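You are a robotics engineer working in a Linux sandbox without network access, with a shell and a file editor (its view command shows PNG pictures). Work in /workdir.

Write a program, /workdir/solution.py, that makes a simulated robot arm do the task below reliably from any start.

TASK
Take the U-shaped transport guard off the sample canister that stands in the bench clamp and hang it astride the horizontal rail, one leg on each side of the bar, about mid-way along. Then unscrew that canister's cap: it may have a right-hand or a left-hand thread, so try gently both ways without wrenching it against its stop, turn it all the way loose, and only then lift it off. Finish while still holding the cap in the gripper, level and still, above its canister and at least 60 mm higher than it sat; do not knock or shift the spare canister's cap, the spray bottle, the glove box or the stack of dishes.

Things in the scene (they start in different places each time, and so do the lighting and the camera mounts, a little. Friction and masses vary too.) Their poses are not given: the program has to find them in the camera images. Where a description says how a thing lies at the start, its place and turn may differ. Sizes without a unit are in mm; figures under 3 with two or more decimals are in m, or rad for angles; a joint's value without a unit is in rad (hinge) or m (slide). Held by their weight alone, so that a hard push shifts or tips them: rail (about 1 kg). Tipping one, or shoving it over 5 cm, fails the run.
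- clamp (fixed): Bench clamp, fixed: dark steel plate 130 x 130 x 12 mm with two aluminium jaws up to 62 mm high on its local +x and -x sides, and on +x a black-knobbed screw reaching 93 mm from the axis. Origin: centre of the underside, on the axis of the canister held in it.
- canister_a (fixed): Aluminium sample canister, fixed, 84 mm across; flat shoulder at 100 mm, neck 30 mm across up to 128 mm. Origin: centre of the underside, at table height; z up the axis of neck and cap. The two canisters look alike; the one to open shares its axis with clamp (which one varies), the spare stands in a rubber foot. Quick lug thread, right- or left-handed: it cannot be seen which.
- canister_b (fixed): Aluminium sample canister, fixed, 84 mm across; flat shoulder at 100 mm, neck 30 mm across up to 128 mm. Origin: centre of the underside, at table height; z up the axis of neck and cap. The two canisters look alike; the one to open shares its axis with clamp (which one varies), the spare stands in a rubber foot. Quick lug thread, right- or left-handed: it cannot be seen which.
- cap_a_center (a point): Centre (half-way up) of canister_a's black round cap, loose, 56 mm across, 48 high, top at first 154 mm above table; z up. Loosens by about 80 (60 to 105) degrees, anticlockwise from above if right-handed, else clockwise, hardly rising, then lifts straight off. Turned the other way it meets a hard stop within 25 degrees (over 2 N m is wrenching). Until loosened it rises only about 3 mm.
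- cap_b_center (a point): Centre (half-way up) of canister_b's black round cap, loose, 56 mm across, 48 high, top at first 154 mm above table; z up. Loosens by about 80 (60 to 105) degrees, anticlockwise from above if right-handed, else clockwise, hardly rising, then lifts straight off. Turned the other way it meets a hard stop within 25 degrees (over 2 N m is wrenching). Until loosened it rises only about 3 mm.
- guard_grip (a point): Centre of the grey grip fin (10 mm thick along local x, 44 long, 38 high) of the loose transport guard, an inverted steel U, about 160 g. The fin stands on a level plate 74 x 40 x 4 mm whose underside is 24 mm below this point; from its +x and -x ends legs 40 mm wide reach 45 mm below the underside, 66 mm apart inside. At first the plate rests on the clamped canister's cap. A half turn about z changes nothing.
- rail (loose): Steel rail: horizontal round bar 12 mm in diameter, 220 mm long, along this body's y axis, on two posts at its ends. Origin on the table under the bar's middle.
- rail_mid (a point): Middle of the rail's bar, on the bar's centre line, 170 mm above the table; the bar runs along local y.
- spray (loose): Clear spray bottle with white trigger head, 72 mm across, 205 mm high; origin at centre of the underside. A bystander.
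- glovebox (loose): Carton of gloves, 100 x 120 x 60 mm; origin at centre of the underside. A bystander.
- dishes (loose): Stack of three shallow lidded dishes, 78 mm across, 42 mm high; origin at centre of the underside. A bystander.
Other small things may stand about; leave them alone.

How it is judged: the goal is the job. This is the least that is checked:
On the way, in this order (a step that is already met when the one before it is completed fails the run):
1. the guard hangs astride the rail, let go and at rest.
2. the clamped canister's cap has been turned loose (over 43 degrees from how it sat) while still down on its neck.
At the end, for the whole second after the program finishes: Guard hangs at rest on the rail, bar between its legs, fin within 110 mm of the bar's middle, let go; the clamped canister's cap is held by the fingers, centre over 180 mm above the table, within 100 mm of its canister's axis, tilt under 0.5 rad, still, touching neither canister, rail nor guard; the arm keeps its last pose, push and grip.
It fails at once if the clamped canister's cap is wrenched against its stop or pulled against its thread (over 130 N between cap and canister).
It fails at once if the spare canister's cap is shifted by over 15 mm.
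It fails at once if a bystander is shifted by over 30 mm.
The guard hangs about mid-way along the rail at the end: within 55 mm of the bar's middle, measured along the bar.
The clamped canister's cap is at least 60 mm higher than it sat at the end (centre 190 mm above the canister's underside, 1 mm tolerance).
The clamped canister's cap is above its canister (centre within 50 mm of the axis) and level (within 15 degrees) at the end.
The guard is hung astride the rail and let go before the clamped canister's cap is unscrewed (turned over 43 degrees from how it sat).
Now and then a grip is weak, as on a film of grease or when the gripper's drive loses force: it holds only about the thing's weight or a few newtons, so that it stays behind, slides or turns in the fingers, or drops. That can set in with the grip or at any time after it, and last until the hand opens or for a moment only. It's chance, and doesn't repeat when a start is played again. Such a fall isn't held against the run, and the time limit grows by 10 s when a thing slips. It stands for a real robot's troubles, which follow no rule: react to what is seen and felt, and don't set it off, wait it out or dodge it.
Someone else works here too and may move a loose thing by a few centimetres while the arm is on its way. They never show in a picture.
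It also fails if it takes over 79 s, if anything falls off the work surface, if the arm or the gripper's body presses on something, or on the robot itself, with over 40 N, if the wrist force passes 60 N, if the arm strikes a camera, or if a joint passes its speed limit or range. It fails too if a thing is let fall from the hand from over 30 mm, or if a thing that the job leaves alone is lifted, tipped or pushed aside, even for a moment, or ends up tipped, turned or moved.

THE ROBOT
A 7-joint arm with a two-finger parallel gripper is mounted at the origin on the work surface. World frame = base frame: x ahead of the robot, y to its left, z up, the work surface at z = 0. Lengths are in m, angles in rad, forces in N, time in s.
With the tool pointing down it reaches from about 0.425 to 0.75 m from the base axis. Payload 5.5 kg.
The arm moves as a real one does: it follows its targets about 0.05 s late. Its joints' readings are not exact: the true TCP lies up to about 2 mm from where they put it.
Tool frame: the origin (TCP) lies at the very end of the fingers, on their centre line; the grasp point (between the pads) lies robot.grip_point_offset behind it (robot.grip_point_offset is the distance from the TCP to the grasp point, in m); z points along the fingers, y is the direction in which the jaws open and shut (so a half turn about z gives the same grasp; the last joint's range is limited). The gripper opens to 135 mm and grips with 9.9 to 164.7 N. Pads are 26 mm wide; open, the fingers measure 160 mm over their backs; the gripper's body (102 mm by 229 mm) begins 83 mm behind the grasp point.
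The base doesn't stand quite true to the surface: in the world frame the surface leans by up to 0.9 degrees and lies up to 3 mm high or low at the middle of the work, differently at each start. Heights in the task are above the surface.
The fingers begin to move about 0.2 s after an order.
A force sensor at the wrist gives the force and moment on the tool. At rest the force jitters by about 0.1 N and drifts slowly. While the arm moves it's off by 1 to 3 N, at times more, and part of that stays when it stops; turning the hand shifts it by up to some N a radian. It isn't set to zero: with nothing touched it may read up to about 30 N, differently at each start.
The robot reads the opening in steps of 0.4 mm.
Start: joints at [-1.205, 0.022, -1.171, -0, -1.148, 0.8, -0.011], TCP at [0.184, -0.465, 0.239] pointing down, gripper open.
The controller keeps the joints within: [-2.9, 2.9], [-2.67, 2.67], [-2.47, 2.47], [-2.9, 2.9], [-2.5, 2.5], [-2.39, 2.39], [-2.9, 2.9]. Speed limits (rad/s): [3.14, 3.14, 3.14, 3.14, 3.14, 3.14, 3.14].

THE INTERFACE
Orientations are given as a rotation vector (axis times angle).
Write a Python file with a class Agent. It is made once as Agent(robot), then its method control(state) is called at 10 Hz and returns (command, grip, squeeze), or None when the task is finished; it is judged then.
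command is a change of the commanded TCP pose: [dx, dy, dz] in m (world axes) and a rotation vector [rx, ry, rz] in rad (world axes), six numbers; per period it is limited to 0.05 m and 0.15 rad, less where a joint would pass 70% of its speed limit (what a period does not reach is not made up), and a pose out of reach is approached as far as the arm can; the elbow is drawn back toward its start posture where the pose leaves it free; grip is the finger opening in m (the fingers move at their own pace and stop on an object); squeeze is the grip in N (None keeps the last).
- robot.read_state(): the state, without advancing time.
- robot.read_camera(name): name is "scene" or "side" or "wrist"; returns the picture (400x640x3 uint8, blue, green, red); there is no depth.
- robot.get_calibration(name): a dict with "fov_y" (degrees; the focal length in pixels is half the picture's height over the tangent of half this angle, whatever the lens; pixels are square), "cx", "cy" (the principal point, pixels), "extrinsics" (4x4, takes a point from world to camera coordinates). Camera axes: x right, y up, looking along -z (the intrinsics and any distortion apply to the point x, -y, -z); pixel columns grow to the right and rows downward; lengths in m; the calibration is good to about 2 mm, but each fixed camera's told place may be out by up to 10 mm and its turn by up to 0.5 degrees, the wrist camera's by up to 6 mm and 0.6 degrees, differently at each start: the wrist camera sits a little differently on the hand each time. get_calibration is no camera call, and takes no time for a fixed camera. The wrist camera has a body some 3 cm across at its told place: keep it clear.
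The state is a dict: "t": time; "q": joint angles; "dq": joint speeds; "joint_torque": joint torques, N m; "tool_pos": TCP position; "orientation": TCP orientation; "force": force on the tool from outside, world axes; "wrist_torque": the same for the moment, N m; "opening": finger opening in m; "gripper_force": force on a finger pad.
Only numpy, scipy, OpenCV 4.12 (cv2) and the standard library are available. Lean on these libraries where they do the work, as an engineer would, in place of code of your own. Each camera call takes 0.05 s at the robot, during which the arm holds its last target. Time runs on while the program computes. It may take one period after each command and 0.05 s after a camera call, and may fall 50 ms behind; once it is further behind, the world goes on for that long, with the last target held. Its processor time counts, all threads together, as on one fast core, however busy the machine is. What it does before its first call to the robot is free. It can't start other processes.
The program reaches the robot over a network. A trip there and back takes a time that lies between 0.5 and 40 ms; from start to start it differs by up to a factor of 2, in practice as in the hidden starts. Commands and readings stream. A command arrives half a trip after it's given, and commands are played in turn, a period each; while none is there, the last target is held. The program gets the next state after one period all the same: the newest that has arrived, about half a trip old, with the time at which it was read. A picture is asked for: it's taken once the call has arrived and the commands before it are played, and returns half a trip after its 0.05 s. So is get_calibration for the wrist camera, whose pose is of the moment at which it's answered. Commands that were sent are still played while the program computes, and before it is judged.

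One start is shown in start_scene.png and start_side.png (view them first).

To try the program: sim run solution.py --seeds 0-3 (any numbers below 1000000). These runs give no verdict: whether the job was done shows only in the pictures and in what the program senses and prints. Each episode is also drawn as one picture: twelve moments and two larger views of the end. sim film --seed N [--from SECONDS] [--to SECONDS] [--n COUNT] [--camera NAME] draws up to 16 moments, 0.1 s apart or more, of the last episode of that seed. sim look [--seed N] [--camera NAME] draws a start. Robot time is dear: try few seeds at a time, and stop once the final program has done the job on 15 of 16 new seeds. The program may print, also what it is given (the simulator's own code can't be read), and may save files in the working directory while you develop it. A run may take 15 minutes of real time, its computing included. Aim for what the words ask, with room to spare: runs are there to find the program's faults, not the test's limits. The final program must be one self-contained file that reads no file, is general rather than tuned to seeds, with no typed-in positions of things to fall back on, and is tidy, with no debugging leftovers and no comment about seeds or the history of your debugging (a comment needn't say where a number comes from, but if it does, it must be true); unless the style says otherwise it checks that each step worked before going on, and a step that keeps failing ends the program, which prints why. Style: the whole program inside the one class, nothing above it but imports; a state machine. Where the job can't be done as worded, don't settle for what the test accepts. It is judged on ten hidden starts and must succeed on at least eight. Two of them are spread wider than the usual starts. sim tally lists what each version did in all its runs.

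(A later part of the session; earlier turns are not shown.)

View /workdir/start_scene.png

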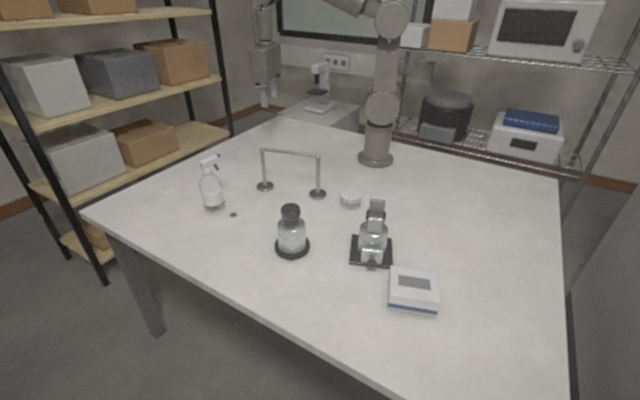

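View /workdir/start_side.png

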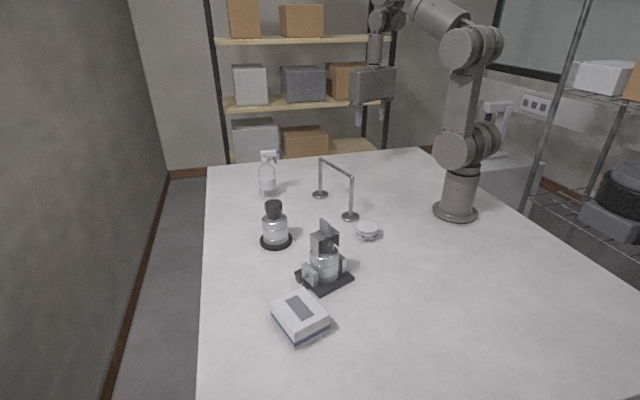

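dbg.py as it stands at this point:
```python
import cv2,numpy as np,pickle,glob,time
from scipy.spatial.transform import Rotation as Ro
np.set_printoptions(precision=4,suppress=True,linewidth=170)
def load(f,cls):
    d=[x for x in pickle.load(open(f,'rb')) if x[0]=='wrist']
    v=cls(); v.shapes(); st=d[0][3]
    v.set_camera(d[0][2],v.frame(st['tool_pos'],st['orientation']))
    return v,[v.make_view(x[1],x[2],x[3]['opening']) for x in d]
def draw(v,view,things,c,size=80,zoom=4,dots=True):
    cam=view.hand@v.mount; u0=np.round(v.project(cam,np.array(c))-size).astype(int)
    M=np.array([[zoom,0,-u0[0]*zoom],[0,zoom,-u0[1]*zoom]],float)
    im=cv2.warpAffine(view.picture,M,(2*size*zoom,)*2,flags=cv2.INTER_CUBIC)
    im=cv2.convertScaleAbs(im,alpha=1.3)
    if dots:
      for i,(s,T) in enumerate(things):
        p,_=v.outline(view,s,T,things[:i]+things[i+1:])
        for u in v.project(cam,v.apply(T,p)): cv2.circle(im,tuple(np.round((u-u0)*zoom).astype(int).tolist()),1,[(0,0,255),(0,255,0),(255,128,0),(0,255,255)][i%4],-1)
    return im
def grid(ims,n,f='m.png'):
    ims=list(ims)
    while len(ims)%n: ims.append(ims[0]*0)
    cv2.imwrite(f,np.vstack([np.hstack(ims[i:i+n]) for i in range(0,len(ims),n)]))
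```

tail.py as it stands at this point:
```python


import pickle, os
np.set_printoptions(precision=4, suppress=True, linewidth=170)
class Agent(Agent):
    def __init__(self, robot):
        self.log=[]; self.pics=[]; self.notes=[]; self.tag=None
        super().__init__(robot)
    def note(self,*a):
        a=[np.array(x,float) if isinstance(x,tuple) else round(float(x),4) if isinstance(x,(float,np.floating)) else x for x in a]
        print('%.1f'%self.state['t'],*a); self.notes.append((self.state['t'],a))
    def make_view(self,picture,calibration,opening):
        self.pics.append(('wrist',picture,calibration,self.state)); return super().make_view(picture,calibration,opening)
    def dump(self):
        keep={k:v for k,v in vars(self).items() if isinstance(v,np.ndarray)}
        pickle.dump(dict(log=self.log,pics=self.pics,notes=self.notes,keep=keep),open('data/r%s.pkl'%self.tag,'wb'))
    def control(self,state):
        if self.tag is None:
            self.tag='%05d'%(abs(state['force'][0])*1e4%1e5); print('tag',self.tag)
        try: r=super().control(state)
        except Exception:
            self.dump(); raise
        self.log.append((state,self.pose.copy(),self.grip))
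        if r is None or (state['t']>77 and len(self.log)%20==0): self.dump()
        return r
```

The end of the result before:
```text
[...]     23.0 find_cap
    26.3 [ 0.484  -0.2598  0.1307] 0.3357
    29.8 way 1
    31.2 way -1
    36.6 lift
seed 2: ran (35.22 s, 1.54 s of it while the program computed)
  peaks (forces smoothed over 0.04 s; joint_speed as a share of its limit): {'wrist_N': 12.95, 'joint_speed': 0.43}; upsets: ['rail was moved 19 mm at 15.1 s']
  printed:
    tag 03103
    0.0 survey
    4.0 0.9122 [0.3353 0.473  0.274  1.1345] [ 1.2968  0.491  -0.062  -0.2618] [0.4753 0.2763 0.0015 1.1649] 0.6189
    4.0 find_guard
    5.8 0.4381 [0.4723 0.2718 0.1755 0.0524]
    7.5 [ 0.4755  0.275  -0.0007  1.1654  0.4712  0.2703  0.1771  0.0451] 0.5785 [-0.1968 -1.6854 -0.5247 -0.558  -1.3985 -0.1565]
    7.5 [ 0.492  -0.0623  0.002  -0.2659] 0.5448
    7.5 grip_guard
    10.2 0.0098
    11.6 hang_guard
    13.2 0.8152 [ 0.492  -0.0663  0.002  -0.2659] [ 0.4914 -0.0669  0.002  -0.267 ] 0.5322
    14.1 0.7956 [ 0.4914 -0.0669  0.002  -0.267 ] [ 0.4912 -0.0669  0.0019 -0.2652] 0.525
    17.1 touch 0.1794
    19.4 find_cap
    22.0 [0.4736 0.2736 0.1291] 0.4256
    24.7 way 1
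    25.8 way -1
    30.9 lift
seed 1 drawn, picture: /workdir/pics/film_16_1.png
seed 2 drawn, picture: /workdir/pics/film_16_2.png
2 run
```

View /workdir/pics/film_16_2.png

```bash
cd /workdir; cat > pl.py <<'E'
from dbg import *; import sys
d=pickle.load(open('data/r%s.pkl'%sys.argv[1],'rb')); a,b=float(sys.argv[2]),float(sys.argv[3])
np.set_printoptions(precision=2)
for st,p,g in d['log']:
    if a<=st['t']<=b:
        yaw=Ro.from_rotvec(st['orientation']).as_euler('ZYX')[0]
        print('%.1f'%st['t'],'z%.1f'%(st['tool_pos'][2]*1e3),'e',(st['tool_pos']-p[:3])*1e3,'yaw%.1f %.1f'%(np.degrees(p[3]),np.degrees((yaw-p[3]+np.pi)%(2*np.pi)-np.pi)),'F',st['force'],'T',st['wrist_torque'],'o%.1f g%.1f'%(st['opening']*1e3,st['gripper_force']))
E
cat > pv.py <<'E'
from dbg import *; import sys
d=pickle.load(open('data/r%s.pkl'%sys.argv[1],'rb'))
ims=[]
for n,im,c,st in d['pics'][int(sys.argv[2]):][:15]:
    im=im[:310].copy(); cv2.putText(im,'%.1f'%st['t'],(5,20),0,.7,(0,0,255),2); ims.append(im)
grid(ims,3)
E
python3 pl.py 10778 10.5 13.5; python3 pl.py 10778 19.5 22; python3 pl.py 10778 27.8 39; python3 pv.py 03103 4
```

View /workdir/m.png

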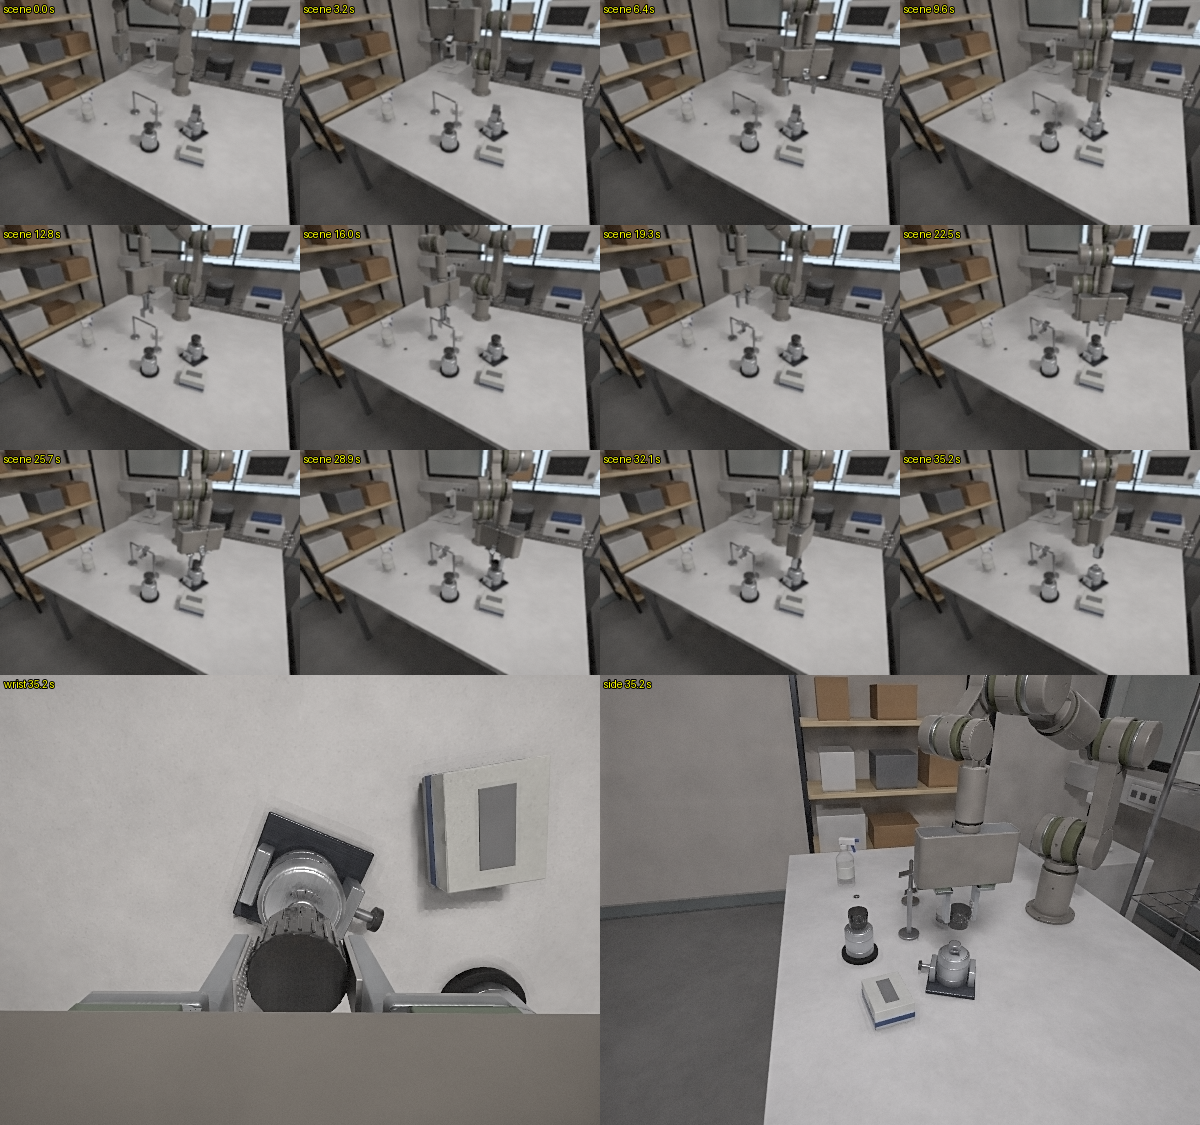

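```text
10.5 z165.8 e [0.36 0.03 0.77] yaw86.7 0.1 F [ 1.31 -7.37 -3.13] T [-0.07  0.01 -0.06] o59.9 g0.0
10.6 z165.8 e [ 0.78 -0.19  0.77] yaw86.7 0.1 F [ 1.46 -7.37 -3.34] T [-0.08  0.01 -0.06] o59.9 g0.0
10.7 z165.8 e [ 1.25 -0.44  0.77] yaw86.7 0.1 F [ 1.17 -7.44 -3.22] T [-0.08  0.01 -0.06] o59.9 g0.0
10.8 z165.1 e [ 1.28 -0.46  0.06] yaw86.7 0.1 F [ 1.09 -7.38 -3.21] T [-0.08  0.01 -0.06] o59.9 g0.0
10.9 z164.1 e [ 0.73 -0.56 -0.96] yaw86.7 0.1 F [ 1.65 -7.44 -2.95] T [-0.1  -0.02 -0.06] o59.9 g0.0
11.0 z163.5 e [-0.85 -0.13 -1.54] yaw86.7 0.0 F [ 1.17 -7.56 -3.68] T [-0.08  0.01 -0.05] o59.9 g0.0
11.1 z164.0 e [-1.49  0.12 -1.07] yaw86.7 0.0 F [ 1.2  -7.19 -3.22] T [-0.08  0.01 -0.06] o59.9 g0.0
11.2 z163.9 e [-1.75  0.25 -1.13] yaw86.7 0.0 F [ 1.31 -7.32 -3.28] T [-0.08  0.01 -0.06] o59.9 g0.0
11.4 z163.9 e [-1.97  0.37 -1.17] yaw86.7 0.0 F [ 1.44 -7.4  -3.35] T [-0.09  0.   -0.06] o59.9 g0.0
11.5 z164.5 e [-1.8   0.29 -0.58] yaw86.7 0.0 F [ 1.22 -7.5  -3.29] T [-0.07  0.02 -0.06] o59.9 g0.0
11.6 z165.4 e [-1.28  0.    0.35] yaw86.7 0.0 F [ 1.39 -7.42 -3.28] T [-0.09  0.01 -0.06] o50.5 g0.0
11.7 z166.0 e [-1.01 -0.14  0.97] yaw86.7 0.0 F [ 1.09 -7.76 -3.57] T [-0.08  0.01 -0.07] o31.7 g0.0
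11.8 z166.4 e [-0.84 -0.22  1.38] yaw86.7 0.0 F [ 2.18 -7.68 -3.02] T [-0.12 -0.23 -0.04] o11.7 g0.4
11.9 z166.6 e [-0.99 -0.14  1.49] yaw86.7 0.0 F [ 1.13 -7.61 -5.39] T [-0.08 -0.02 -0.06] o9.8 g40.0
12.0 z166.7 e [-1.02 -0.13  1.64] yaw86.7 0.0 F [ 2.   -7.96 -5.8 ] T [-0.1  -0.05 -0.06] o9.8 g40.0
12.1 z166.8 e [-1.08 -0.1  -0.79] yaw86.7 0.0 F [ 1.27 -7.92 -5.52] T [-0.09 -0.02 -0.05] o9.8 g40.0
12.2 z167.8 e [-0.64 -0.34 -6.81] yaw86.7 -0.0 F [ 0.75 -7.49 -5.78] T [-0.07  0.05 -0.06] o9.8 g40.0
12.3 z172.0 e [  1.61  -1.55 -13.11] yaw86.7 -0.0 F [ 1.5 -7.8 -5.9] T [-0.12 -0.06 -0.06] o9.8 g40.0
12.4 z180.1 e [  0.98  -1.2  -17.99] yaw86.7 -0.0 F [ 1.08 -7.54 -6.15] T [-0.07  0.03 -0.06] o9.8 g40.0
12.5 z191.4 e [  0.12  -0.74 -21.12] yaw86.7 -0.0 F [ 0.44 -7.09 -5.4 ] T [-0.08  0.02 -0.05] o9.8 g40.0
12.6 z205.0 e [ -0.11  -0.61 -22.49] yaw86.7 -0.0 F [ 1.22 -6.81 -5.5 ] T [-0.07  0.01 -0.06] o9.8 g40.0
12.7 z219.8 e [ -0.05  -0.63 -22.21] yaw86.7 -0.0 F [ 0.75 -7.57 -4.79] T [-0.09  0.   -0.05] o9.8 g40.0
12.8 z234.6 e [ -0.04  -0.64 -20.31] yaw86.7 -0.0 F [ 0.53 -7.67 -5.15] T [-0.09  0.01 -0.05] o9.8 g40.0
12.9 z248.6 e [ -0.05  -0.62 -16.81] yaw86.7 -0.0 F [ 1.32 -7.53 -5.08] T [-0.09  0.01 -0.06] o9.8 g40.0
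13.0 z260.6 e [ -0.35  -0.46 -11.79] yaw86.7 -0.0 F [ 1.49 -8.35 -4.64] T [-0.08  0.01 -0.06] o9.8 g40.0
13.1 z269.6 e [-1.11 -0.04 -5.43] yaw86.7 -0.0 F [ 0.73 -6.79 -4.91] T [-0.07  0.03 -0.06] o9.8 g40.0
13.2 z274.6 e [-1.67  0.27 -0.43] yaw86.7 -0.0 F [ 0.62 -7.28 -4.53] T [-0.08  0.03 -0.05] o9.8 g40.0
13.3 z275.7 e [-1.9   0.39  0.75] yaw86.7 -0.0 F [ 0.95 -7.13 -4.81] T [-0.08  0.02 -0.06] o9.8 g40.0
13.4 z275.6 e [-3.65 -2.02  0.63] yaw86.7 -0.0 F [ 0.93 -7.14 -5.1 ] T [-0.07  0.01 -0.06] o9.8 g40.0
19.5 z198.1 e [0.16 0.72 1.07] yaw87.1 0.2 F [ 0.94 -7.74 -5.11] T [-0.09  0.02 -0.06] o9.8 g40.0
19.6 z199.0 e [1.25 0.06 1.94] yaw87.1 0.1 F [ 0.89 -7.62 -4.99] T [-0.09 -0.   -0.06] o9.8 g40.0
19.7 z198.9 e [ 1.26 -0.68  2.86] yaw87.1 0.1 F [ 0.71 -7.56 -5.24] T [-0.09 -0.01 -0.06] o9.8 g40.0
19.8 z198.8 e [ 1.16 -0.99  3.71] yaw87.1 0.0 F [ 0.6  -7.9  -5.43] T [-0.11  0.06 -0.05] o9.8 g40.0
19.9 z198.8 e [ 2.6  -0.46  4.72] yaw87.1 0.0 F [ 0.96 -7.72 -5.18] T [-0.09  0.01 -0.06] o9.8 g40.0
20.0 z197.9 e [ 2.98 -0.39  4.83] yaw87.1 0.0 F [ 0.93 -7.54 -5.29] T [-0.09  0.   -0.06] o9.8 g40.0
20.1 z195.9 e [ 2.53 -0.68  3.83] yaw87.1 0.0 F [ 0.67 -7.31 -5.37] T [-0.09  0.03 -0.06] o9.8 g40.0
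20.2 z194.0 e [ 1.93 -1.01  2.94] yaw87.1 0.0 F [ 0.53 -7.25 -5.2 ] T [-0.1   0.03 -0.06] o9.8 g40.0
20.3 z192.0 e [ 1.43 -1.27  1.87] yaw87.1 0.0 F [ 0.8  -7.51 -5.82] T [-0.09  0.02 -0.06] o9.8 g40.0
20.4 z190.3 e [ 1.29 -1.35  1.23] yaw87.1 0.0 F [ 1.15 -7.12 -5.71] T [-0.09  0.01 -0.05] o9.8 g40.0
20.5 z189.1 e [ 1.24 -1.37  1.03] yaw87.1 0.0 F [ 1.   -7.41 -5.19] T [-0.08  0.01 -0.06] o9.8 g40.0
20.6 z188.0 e [ 1.2  -1.39  0.87] yaw87.1 0.0 F [ 0.95 -7.9  -5.2 ] T [-0.08  0.   -0.06] o9.8 g40.0
20.7 z186.9 e [ 1.2  -1.39 -0.18] yaw87.1 0.0 F [ 0.33 -7.65  0.69] T [-0.03  0.21 -0.07] o9.8 g40.0
20.8 z186.5 e [ 1.25 -1.36 -0.61] yaw87.1 0.0 F [-0.4  -7.93  0.85] T [-0.07  0.35 -0.06] o9.8 g40.0
20.9 z186.5 e [ 1.33 -1.33 -0.61] yaw87.1 0.0 F [-0.35 -8.38  0.6 ] T [-0.2   0.3  -0.06] o9.8 g40.0
21.0 z186.4 e [ 1.35 -1.31 -0.67] yaw87.1 0.0 F [ 0.58 -7.83  0.94] T [-0.05  0.1  -0.07] o9.8 g40.0
21.1 z186.4 e [ 1.35 -1.32 -0.69] yaw87.1 0.0 F [ 0.8 -7.7  0.9] T [-0.02  0.05 -0.06] o9.8 g40.0
21.2 z186.4 e [ 1.34 -1.32 -0.71] yaw87.1 0.0 F [ 1.11 -7.6   1.07] T [-0.   -0.01 -0.06] o9.8 g40.0
21.3 z186.3 e [ 1.11 -1.44 -0.81] yaw87.1 0.0 F [ 0.69 -7.93 -3.14] T [-0.09  0.   -0.05] o19.2 g0.0
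21.4 z186.3 e [ 1.04 -1.48 -0.81] yaw87.1 0.0 F [ 0.97 -7.71 -2.66] T [-0.08 -0.   -0.06] o38.5 g0.0
21.5 z186.3 e [ 1.   -1.5  -0.82] yaw87.1 0.0 F [ 0.81 -7.7  -2.79] T [-0.08  0.01 -0.05] o55.8 g0.0
21.6 z186.2 e [ 0.95 -1.53 -0.83] yaw87.1 0.0 F [ 0.82 -7.64 -2.83] T [-0.08 -0.   -0.06] o59.6 g0.0
21.7 z186.2 e [ 0.89 -1.56 -0.85] yaw87.1 0.0 F [ 0.87 -7.73 -2.91] T [-0.08  0.   -0.06] o59.9 g0.0
21.8 z186.2 e [ 0.83 -1.59 -3.87] yaw87.1 0.0 F [ 1.09 -7.62 -2.74] T [-0.09 -0.01 -0.06] o59.9 g0.0
27.9 z123.7 e [ 0.69 -1.47 -0.98] yaw151.8 0.0 F [ 2.11 -7.09 -3.21] T [-0.13 -0.1   0.06] o90.1 g0.0
28.0 z124.8 e [-0.27 -0.94  0.09] yaw151.8 -0.1 F [ 1.38 -6.66 -3.28] T [-0.08 -0.02  0.06] o90.1 g0.0
28.1 z125.5 e [-0.71 -0.39  0.85] yaw151.8 -0.1 F [ 1.8  -6.95 -3.16] T [-0.08 -0.03  0.06] o90.1 g0.0
28.2 z125.6 e [-0.57  0.54  0.89] yaw151.8 -0.1 F [ 1.8  -6.95 -2.84] T [-0.08 -0.04  0.06] o90.1 g0.0
28.3 z125.2 e [-0.61  1.34  0.5 ] yaw151.8 -0.1 F [ 1.83 -7.14 -3.57] T [-0.08 -0.03  0.06] o90.1 g0.0
28.4 z125.2 e [-0.46  1.61  0.5 ] yaw151.8 -0.0 F [ 1.95 -7.13 -3.41] T [-0.09 -0.04  0.06] o90.1 g0.0
28.5 z125.2 e [-0.36  1.81  0.5 ] yaw151.8 0.0 F [ 2.01 -7.21 -3.2 ] T [-0.09 -0.04  0.06] o90.1 g0.0
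28.7 z125.1 e [0.05 1.78 0.44] yaw151.8 0.0 F [ 1.9  -7.17 -3.57] T [-0.08 -0.03  0.06] o90.1 g0.0
28.8 z125.1 e [-0.03  1.84  0.43] yaw151.8 -0.0 F [ 1.85 -7.15 -3.52] T [-0.09 -0.04  0.07] o90.1 g0.0
28.9 z125.1 e [-0.07  1.86  0.42] yaw151.8 -0.0 F [ 1.86 -7.17 -3.41] T [-0.09 -0.04  0.07] o80.3 g0.0
29.0 z125.1 e [-0.11  1.89  0.41] yaw151.8 -0.0 F [ 1.97 -7.11 -3.4 ] T [-0.09 -0.04  0.07] o61.5 g0.0
29.1 z125.1 e [-0.11  1.87  0.42] yaw151.8 -0.0 F [ 2.02 -8.17 -3.41] T [-0.38 -0.07  0.06] o55.4 g25.0
29.2 z125.1 e [-0.11  1.87  0.42] yaw151.8 -0.0 F [ 2.17 -8.09 -3.46] T [-0.38 -0.07  0.06] o55.4 g25.0
29.3 z125.1 e [-0.11  1.87  0.42] yaw151.8 -0.0 F [ 2.07 -8.26 -3.39] T [-0.38 -0.07  0.06] o55.4 g25.0
29.4 z125.1 e [-0.11  1.87  0.42] yaw151.8 -0.0 F [ 2.1  -8.26 -3.51] T [-0.39 -0.06  0.06] o55.4 g25.0
29.5 z125.1 e [-0.11  1.87  0.42] yaw151.8 -0.0 F [ 2.17 -8.17 -3.29] T [-0.38 -0.07  0.06] o55.4 g25.0
29.6 z125.1 e [-0.21  1.93  0.41] yaw151.8 -0.0 F [ 4.1  -9.53 -1.78] T [-0.74 -0.53  0.06] o55.4 g25.0
29.7 z125.1 e [-0.21  1.94  0.42] yaw151.8 -0.0 F [ 4.03 -9.58 -1.8 ] T [-0.74 -0.53  0.07] o55.4 g25.0
29.8 z125.1 e [-0.21  1.95  0.42] yaw153.5 -1.7 F [ 3.96 -9.63 -1.93] T [-0.74 -0.53  0.07] o55.4 g25.0
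29.9 z125.1 e [-0.24  1.98  0.41] yaw155.3 -2.9 F [  3.19 -10.32  -0.98] T [-0.96 -0.25  0.01] o55.4 g25.0
30.0 z125.1 e [-0.21  2.    0.29] yaw157.0 -2.8 F [  2.51 -11.21   1.51] T [-1.24 -0.15  0.01] o55.4 g25.0
30.1 z125.1 e [-0.22  2.08  0.19] yaw158.7 -2.8 F [  1.22 -12.8    2.19] T [-1.57  0.04  0.  ] o55.4 g25.0
30.2 z125.1 e [-0.24  2.21  0.09] yaw160.4 -2.8 F [ -0.21 -14.08   1.95] T [-1.95  0.34 -0.01] o55.4 g25.0
30.3 z125.0 e [-0.14  2.31 -0.26] yaw162.1 -2.8 F [ -1.81 -14.64   9.09] T [-2.15  0.78 -0.04] o55.4 g25.0
30.4 z125.0 e [ 0.02  2.42 -0.52] yaw163.8 -2.8 F [ -1.91 -15.29   7.49] T [-2.33  0.9  -0.04] o55.4 g25.0
30.5 z125.1 e [ 0.11  2.64 -0.7 ] yaw165.6 -2.8 F [ -2.99 -17.98   5.73] T [-3.06  1.26 -0.13] o55.4 g25.0
30.6 z125.1 e [ 0.12  3.04 -0.85] yaw167.3 -2.8 F [ -7.05 -23.71   5.18] T [-4.67  2.27 -0.29] o55.4 g25.0
30.7 z125.2 e [ 0.41  3.57 -0.95] yaw169.0 -2.8 F [-11.59 -31.     4.8 ] T [-6.71  3.43 -0.49] o55.4 g25.0
30.8 z125.2 e [ 0.45  3.73 -1.04] yaw170.7 -2.8 F [-10.89 -28.04   3.54] T [-5.94  3.22 -0.65] o55.4 g25.0
30.9 z125.2 e [ 0.33  3.92 -1.23] yaw170.7 -1.2 F [ -9.37 -21.99   5.48] T [-4.2   2.87 -1.25] o55.4 g25.0
31.0 z125.3 e [ 0.16  4.13 -1.4 ] yaw170.7 -0.1 F [ -7.78 -18.23   4.66] T [-3.23  2.45 -1.17] o55.4 g25.0
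31.1 z125.3 e [ 0.33  4.27 -1.55] yaw170.7 -0.0 F [ -6.75 -15.5    4.1 ] T [-2.47  2.15 -1.17] o55.4 g25.0
31.2 z125.3 e [ 0.47  4.36 -1.71] yaw169.0 1.7 F [ -5.89 -13.53   3.75] T [-1.94  1.92 -1.16] o55.4 g25.0
31.4 z125.2 e [ 0.61  4.46 -1.86] yaw167.3 3.2 F [ -5.07 -12.95   3.98] T [-1.77  1.73 -0.62] o55.4 g25.0
31.4 z125.2 e [ 0.56  4.66 -1.95] yaw165.6 3.3 F [ -2.03 -11.4   -0.01] T [-1.28  0.8  -0.04] o55.4 g25.0
31.6 z125.2 e [ 0.59  4.74 -1.97] yaw163.8 3.3 F [ 1.19 -7.61 -2.6 ] T [-0.26  0.    0.08] o55.4 g25.0
31.6 z125.2 e [ 0.6   4.74 -1.97] yaw162.1 3.2 F [ 1.72 -6.81 -3.14] T [-0.11 -0.16  0.09] o55.4 g25.0
31.8 z125.4 e [ 0.82  4.68 -1.74] yaw160.4 3.2 F [ 1.43 -6.9  -3.85] T [-0.08 -0.06  0.08] o55.4 g25.0
31.9 z125.8 e [ 1.    4.22 -1.33] yaw158.7 3.1 F [ 1.04 -6.7  -3.47] T [-0.08 -0.03  0.08] o55.4 g25.0
31.9 z126.1 e [ 1.    3.71 -1.07] yaw157.0 3.0 F [ 1.38 -6.37 -3.99] T [-0.08 -0.03  0.07] o55.4 g25.0
32.0 z126.3 e [ 0.99  3.31 -0.87] yaw155.3 3.0 F [ 1.52 -6.79 -3.86] T [-0.08 -0.02  0.07] o55.4 g25.0
32.1 z126.4 e [ 0.98  3.01 -0.72] yaw153.5 2.9 F [ 1.32 -6.98 -4.  ] T [-0.07 -0.03  0.07] o55.4 g25.0
32.2 z126.5 e [ 0.94  2.9  -0.67] yaw151.8 2.9 F [ 0.94 -4.56 -3.87] T [0.62 0.06 0.09] o55.4 g25.0
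32.4 z126.5 e [ 0.94  2.83 -0.66] yaw150.1 2.9 F [ 0.6  -2.48 -3.63] T [1.04 0.09 0.11] o55.4 g25.0
32.5 z126.5 e [ 0.94  2.72 -0.64] yaw148.4 2.9 F [ 0.74 -0.97 -3.68] T [1.42 0.11 0.12] o55.4 g25.0
32.5 z126.5 e [ 0.93  2.6  -0.65] yaw146.7 2.8 F [ 0.69  0.12 -3.87] T [1.81 0.09 0.13] o55.4 g25.0
32.6 z126.5 e [ 0.92  2.42 -0.66] yaw144.9 2.8 F [ 1.27  1.9  -4.09] T [2.35 0.04 0.14] o55.4 g25.0
32.8 z126.5 e [ 0.51  2.44 -0.65] yaw143.2 2.8 F [ 1.06  1.43 -3.35] T [ 2.24 -0.03  0.14] o55.4 g25.0
32.9 z126.5 e [ 0.46  2.24 -0.66] yaw141.5 2.8 F [ 1.88  3.61 -3.76] T [ 2.75 -0.14  0.15] o55.4 g25.0
33.0 z126.5 e [ 0.57  2.17 -0.65] yaw139.8 2.8 F [ 1.98  1.29 -2.98] T [ 2.1  -0.18  0.13] o55.4 g25.0
33.0 z126.5 e [ 0.59  2.01 -0.66] yaw138.1 2.8 F [ 2.09  2.38 -3.46] T [ 2.44 -0.26  0.14] o55.4 g25.0
33.1 z126.5 e [ 0.54  1.8  -0.67] yaw136.3 2.7 F [ 3.01  3.45 -3.25] T [ 2.71 -0.53  0.13] o55.4 g25.0
33.2 z126.4 e [ 0.2   1.73 -0.73] yaw134.6 2.7 F [ 2.89  3.74 -2.7 ] T [ 2.85 -0.41  0.14] o55.4 g25.0
33.4 z126.4 e [ 0.09  1.51 -0.75] yaw132.9 2.7 F [ 3.49  4.63 -3.8 ] T [ 3.08 -0.6   0.14] o55.4 g25.0
33.5 z126.4 e [ 0.07  1.21 -0.75] yaw131.2 2.7 F [ 4.81  5.49 -3.72] T [ 3.25 -0.91  0.14] o55.4 g25.0
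33.5 z126.4 e [ 0.18  1.08 -0.75] yaw129.5 2.6 F [ 3.86  2.91 -3.91] T [ 2.49 -0.81  0.11] o55.4 g25.0
33.6 z126.4 e [ 0.17  0.83 -0.74] yaw127.8 2.6 F [ 5.26  2.93 -3.76] T [ 2.58 -1.09  0.12] o55.4 g25.0
33.8 z126.4 e [ 0.12  0.57 -0.74] yaw126.0 2.6 F [ 6.51  3.62 -4.12] T [ 2.78 -1.38  0.13] o55.4 g25.0
33.9 z126.4 e [ 0.03  0.28 -0.74] yaw124.3 2.6 F [ 8.32  4.96 -4.  ] T [ 3.12 -1.84  0.16] o55.4 g25.0
34.0 z126.4 e [ 0.03  0.2  -0.73] yaw122.6 2.5 F [ 7.19  2.38 -3.93] T [ 2.55 -1.61  0.14] o55.4 g25.0
34.0 z126.4 e [ 0.09  0.25 -0.73] yaw118.6 4.8 F [ 5.64 -0.88 -3.71] T [ 1.69 -1.16  0.11] o55.4 g25.0
34.1 z126.4 e [ 0.12  0.25 -0.73] yaw114.6 6.2 F [ 6.28 -0.41 -3.85] T [ 1.7  -1.38  0.13] o55.4 g25.0
34.2 z126.4 e [ 0.16  0.31 -0.73] yaw110.6 6.2 F [ 7.1  -0.9  -3.25] T [ 1.72 -1.63  0.1 ] o55.4 g25.0
34.4 z126.4 e [ 0.16  0.38 -0.72] yaw106.6 6.2 F [ 8.09 -1.67 -3.88] T [ 1.61 -1.83  0.09] o55.4 g25.0
34.5 z126.5 e [ 0.15  0.43 -0.69] yaw102.5 6.2 F [11.16 -2.32 -3.93] T [ 1.28 -2.66  0.11] o55.4 g25.0
34.5 z126.5 e [ 0.04  0.51 -0.66] yaw98.5 6.2 F [14.71 -4.14 -3.86] T [ 0.73 -3.63  0.11] o55.4 g25.0
34.6 z126.5 e [-0.16  0.63 -0.63] yaw94.5 6.2 F [17.54 -6.41 -3.73] T [ 0.24 -4.43  0.11] o55.4 g25.0
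34.8 z126.8 e [-0.22  0.66 -0.31] yaw90.5 6.2 F [15.08 -7.25 -6.03] T [ 0.13 -3.81  0.07] o55.4 g25.0
34.9 z127.2 e [-0.21  0.66  0.04] yaw86.5 6.2 F [12.01 -5.97 -5.14] T [ 0.35 -2.96  0.03] o55.4 g25.0
35.0 z127.4 e [-0.19  0.65  0.28] yaw82.5 6.2 F [10.12 -5.93 -4.67] T [ 0.47 -2.47  0.03] o55.4 g25.0
35.0 z127.7 e [-0.11  0.57  0.57] yaw78.5 6.2 F [10.21 -6.61 -4.8 ] T [ 0.23 -2.43  0.03] o55.4 g25.0
35.1 z128.0 e [-0.01  0.45  0.89] yaw74.5 6.2 F [ 9.64 -7.81 -4.46] T [-0.03 -2.34  0.01] o55.4 g25.0
35.2 z128.3 e [0.06 0.36 1.16] yaw70.5 6.2 F [ 8.62 -7.99 -4.92] T [-0.09 -2.12 -0.01] o55.4 g25.0
35.4 z128.2 e [0.11 0.31 1.09] yaw66.4 6.2 F [ 8.09 -7.59 -3.51] T [-0.06 -2.03 -0.02] o55.4 g25.0
35.5 z128.1 e [0.11 0.32 0.93] yaw62.4 6.2 F [ 8.15 -7.26 -3.31] T [-0.08 -2.09 -0.03] o55.4 g25.0
35.5 z128.0 e [0.12 0.3  0.88] yaw58.4 6.2 F [ 8.87 -7.81 -4.07] T [-0.17 -2.17 -0.01] o55.4 g25.0
35.6 z128.1 e [0.19 0.2  0.95] yaw54.4 6.2 F [ 9.57 -9.72 -3.87] T [-0.62 -2.4  -0.01] o55.4 g25.0
35.8 z128.2 e [0.24 0.11 1.04] yaw50.4 6.2 F [  9.64 -11.16  -3.71] T [-0.99 -2.39 -0.02] o55.4 g25.0
35.9 z128.2 e [0.28 0.05 1.07] yaw46.4 6.2 F [  9.06 -11.07  -3.89] T [-1.19 -2.25 -0.04] o55.4 g25.0
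36.0 z128.2 e [0.29 0.04 1.03] yaw42.4 6.2 F [  7.96 -11.92  -3.  ] T [-1.25 -2.06 -0.06] o55.4 g25.0
36.0 z128.1 e [0.28 0.05 0.96] yaw38.4 6.2 F [  7.88 -10.63  -3.62] T [-0.95 -2.01 -0.04] o55.4 g25.0
36.1 z128.0 e [0.24 0.08 0.9 ] yaw34.4 6.2 F [10.22 -5.3  -4.8 ] T [ 0.45 -2.64  0.04] o55.4 g25.0
36.2 z128.0 e [0.22 0.07 0.84] yaw30.3 6.3 F [ 7.82 -6.14 -2.84] T [ 0.25 -2.08  0.8 ] o55.4 g25.0
36.4 z128.0 e [0.32 0.1  0.85] yaw30.3 2.3 F [10.75 -9.07 -4.49] T [-0.52 -2.35  0.69] o55.4 g25.0
36.5 z127.9 e [0.38 0.03 0.78] yaw30.3 -0.1 F [ 7.86 -7.12 -3.09] T [ 0.12 -1.92  0.88] o55.4 g25.0
36.5 z127.9 e [0.36 0.01 0.75] yaw30.3 -0.1 F [ 5.9  -5.63 -1.68] T [ 0.44 -1.42  0.95] o55.4 g25.0
36.6 z127.9 e [ 0.37  0.01 -0.26] yaw30.3 -0.1 F [ 5.15 -4.85 -0.92] T [ 0.65 -1.19  0.94] o55.4 g25.0
36.8 z127.9 e [ 0.37  0.01 -1.19] yaw30.3 -0.1 F [  7.63  -6.51 -11.3 ] T [ 0.26 -1.86  0.93] o55.4 g25.0
36.9 z128.2 e [ 0.37  0.   -1.92] yaw30.3 -0.1 F [  8.42  -7.23 -17.55] T [-0.01 -2.12  0.91] o55.4 g25.0
37.0 z128.9 e [ 0.37  0.01 -1.18] yaw30.3 -0.1 F [  8.67  -7.3  -18.72] T [ 0.11 -2.14  0.91] o55.4 g25.0
```

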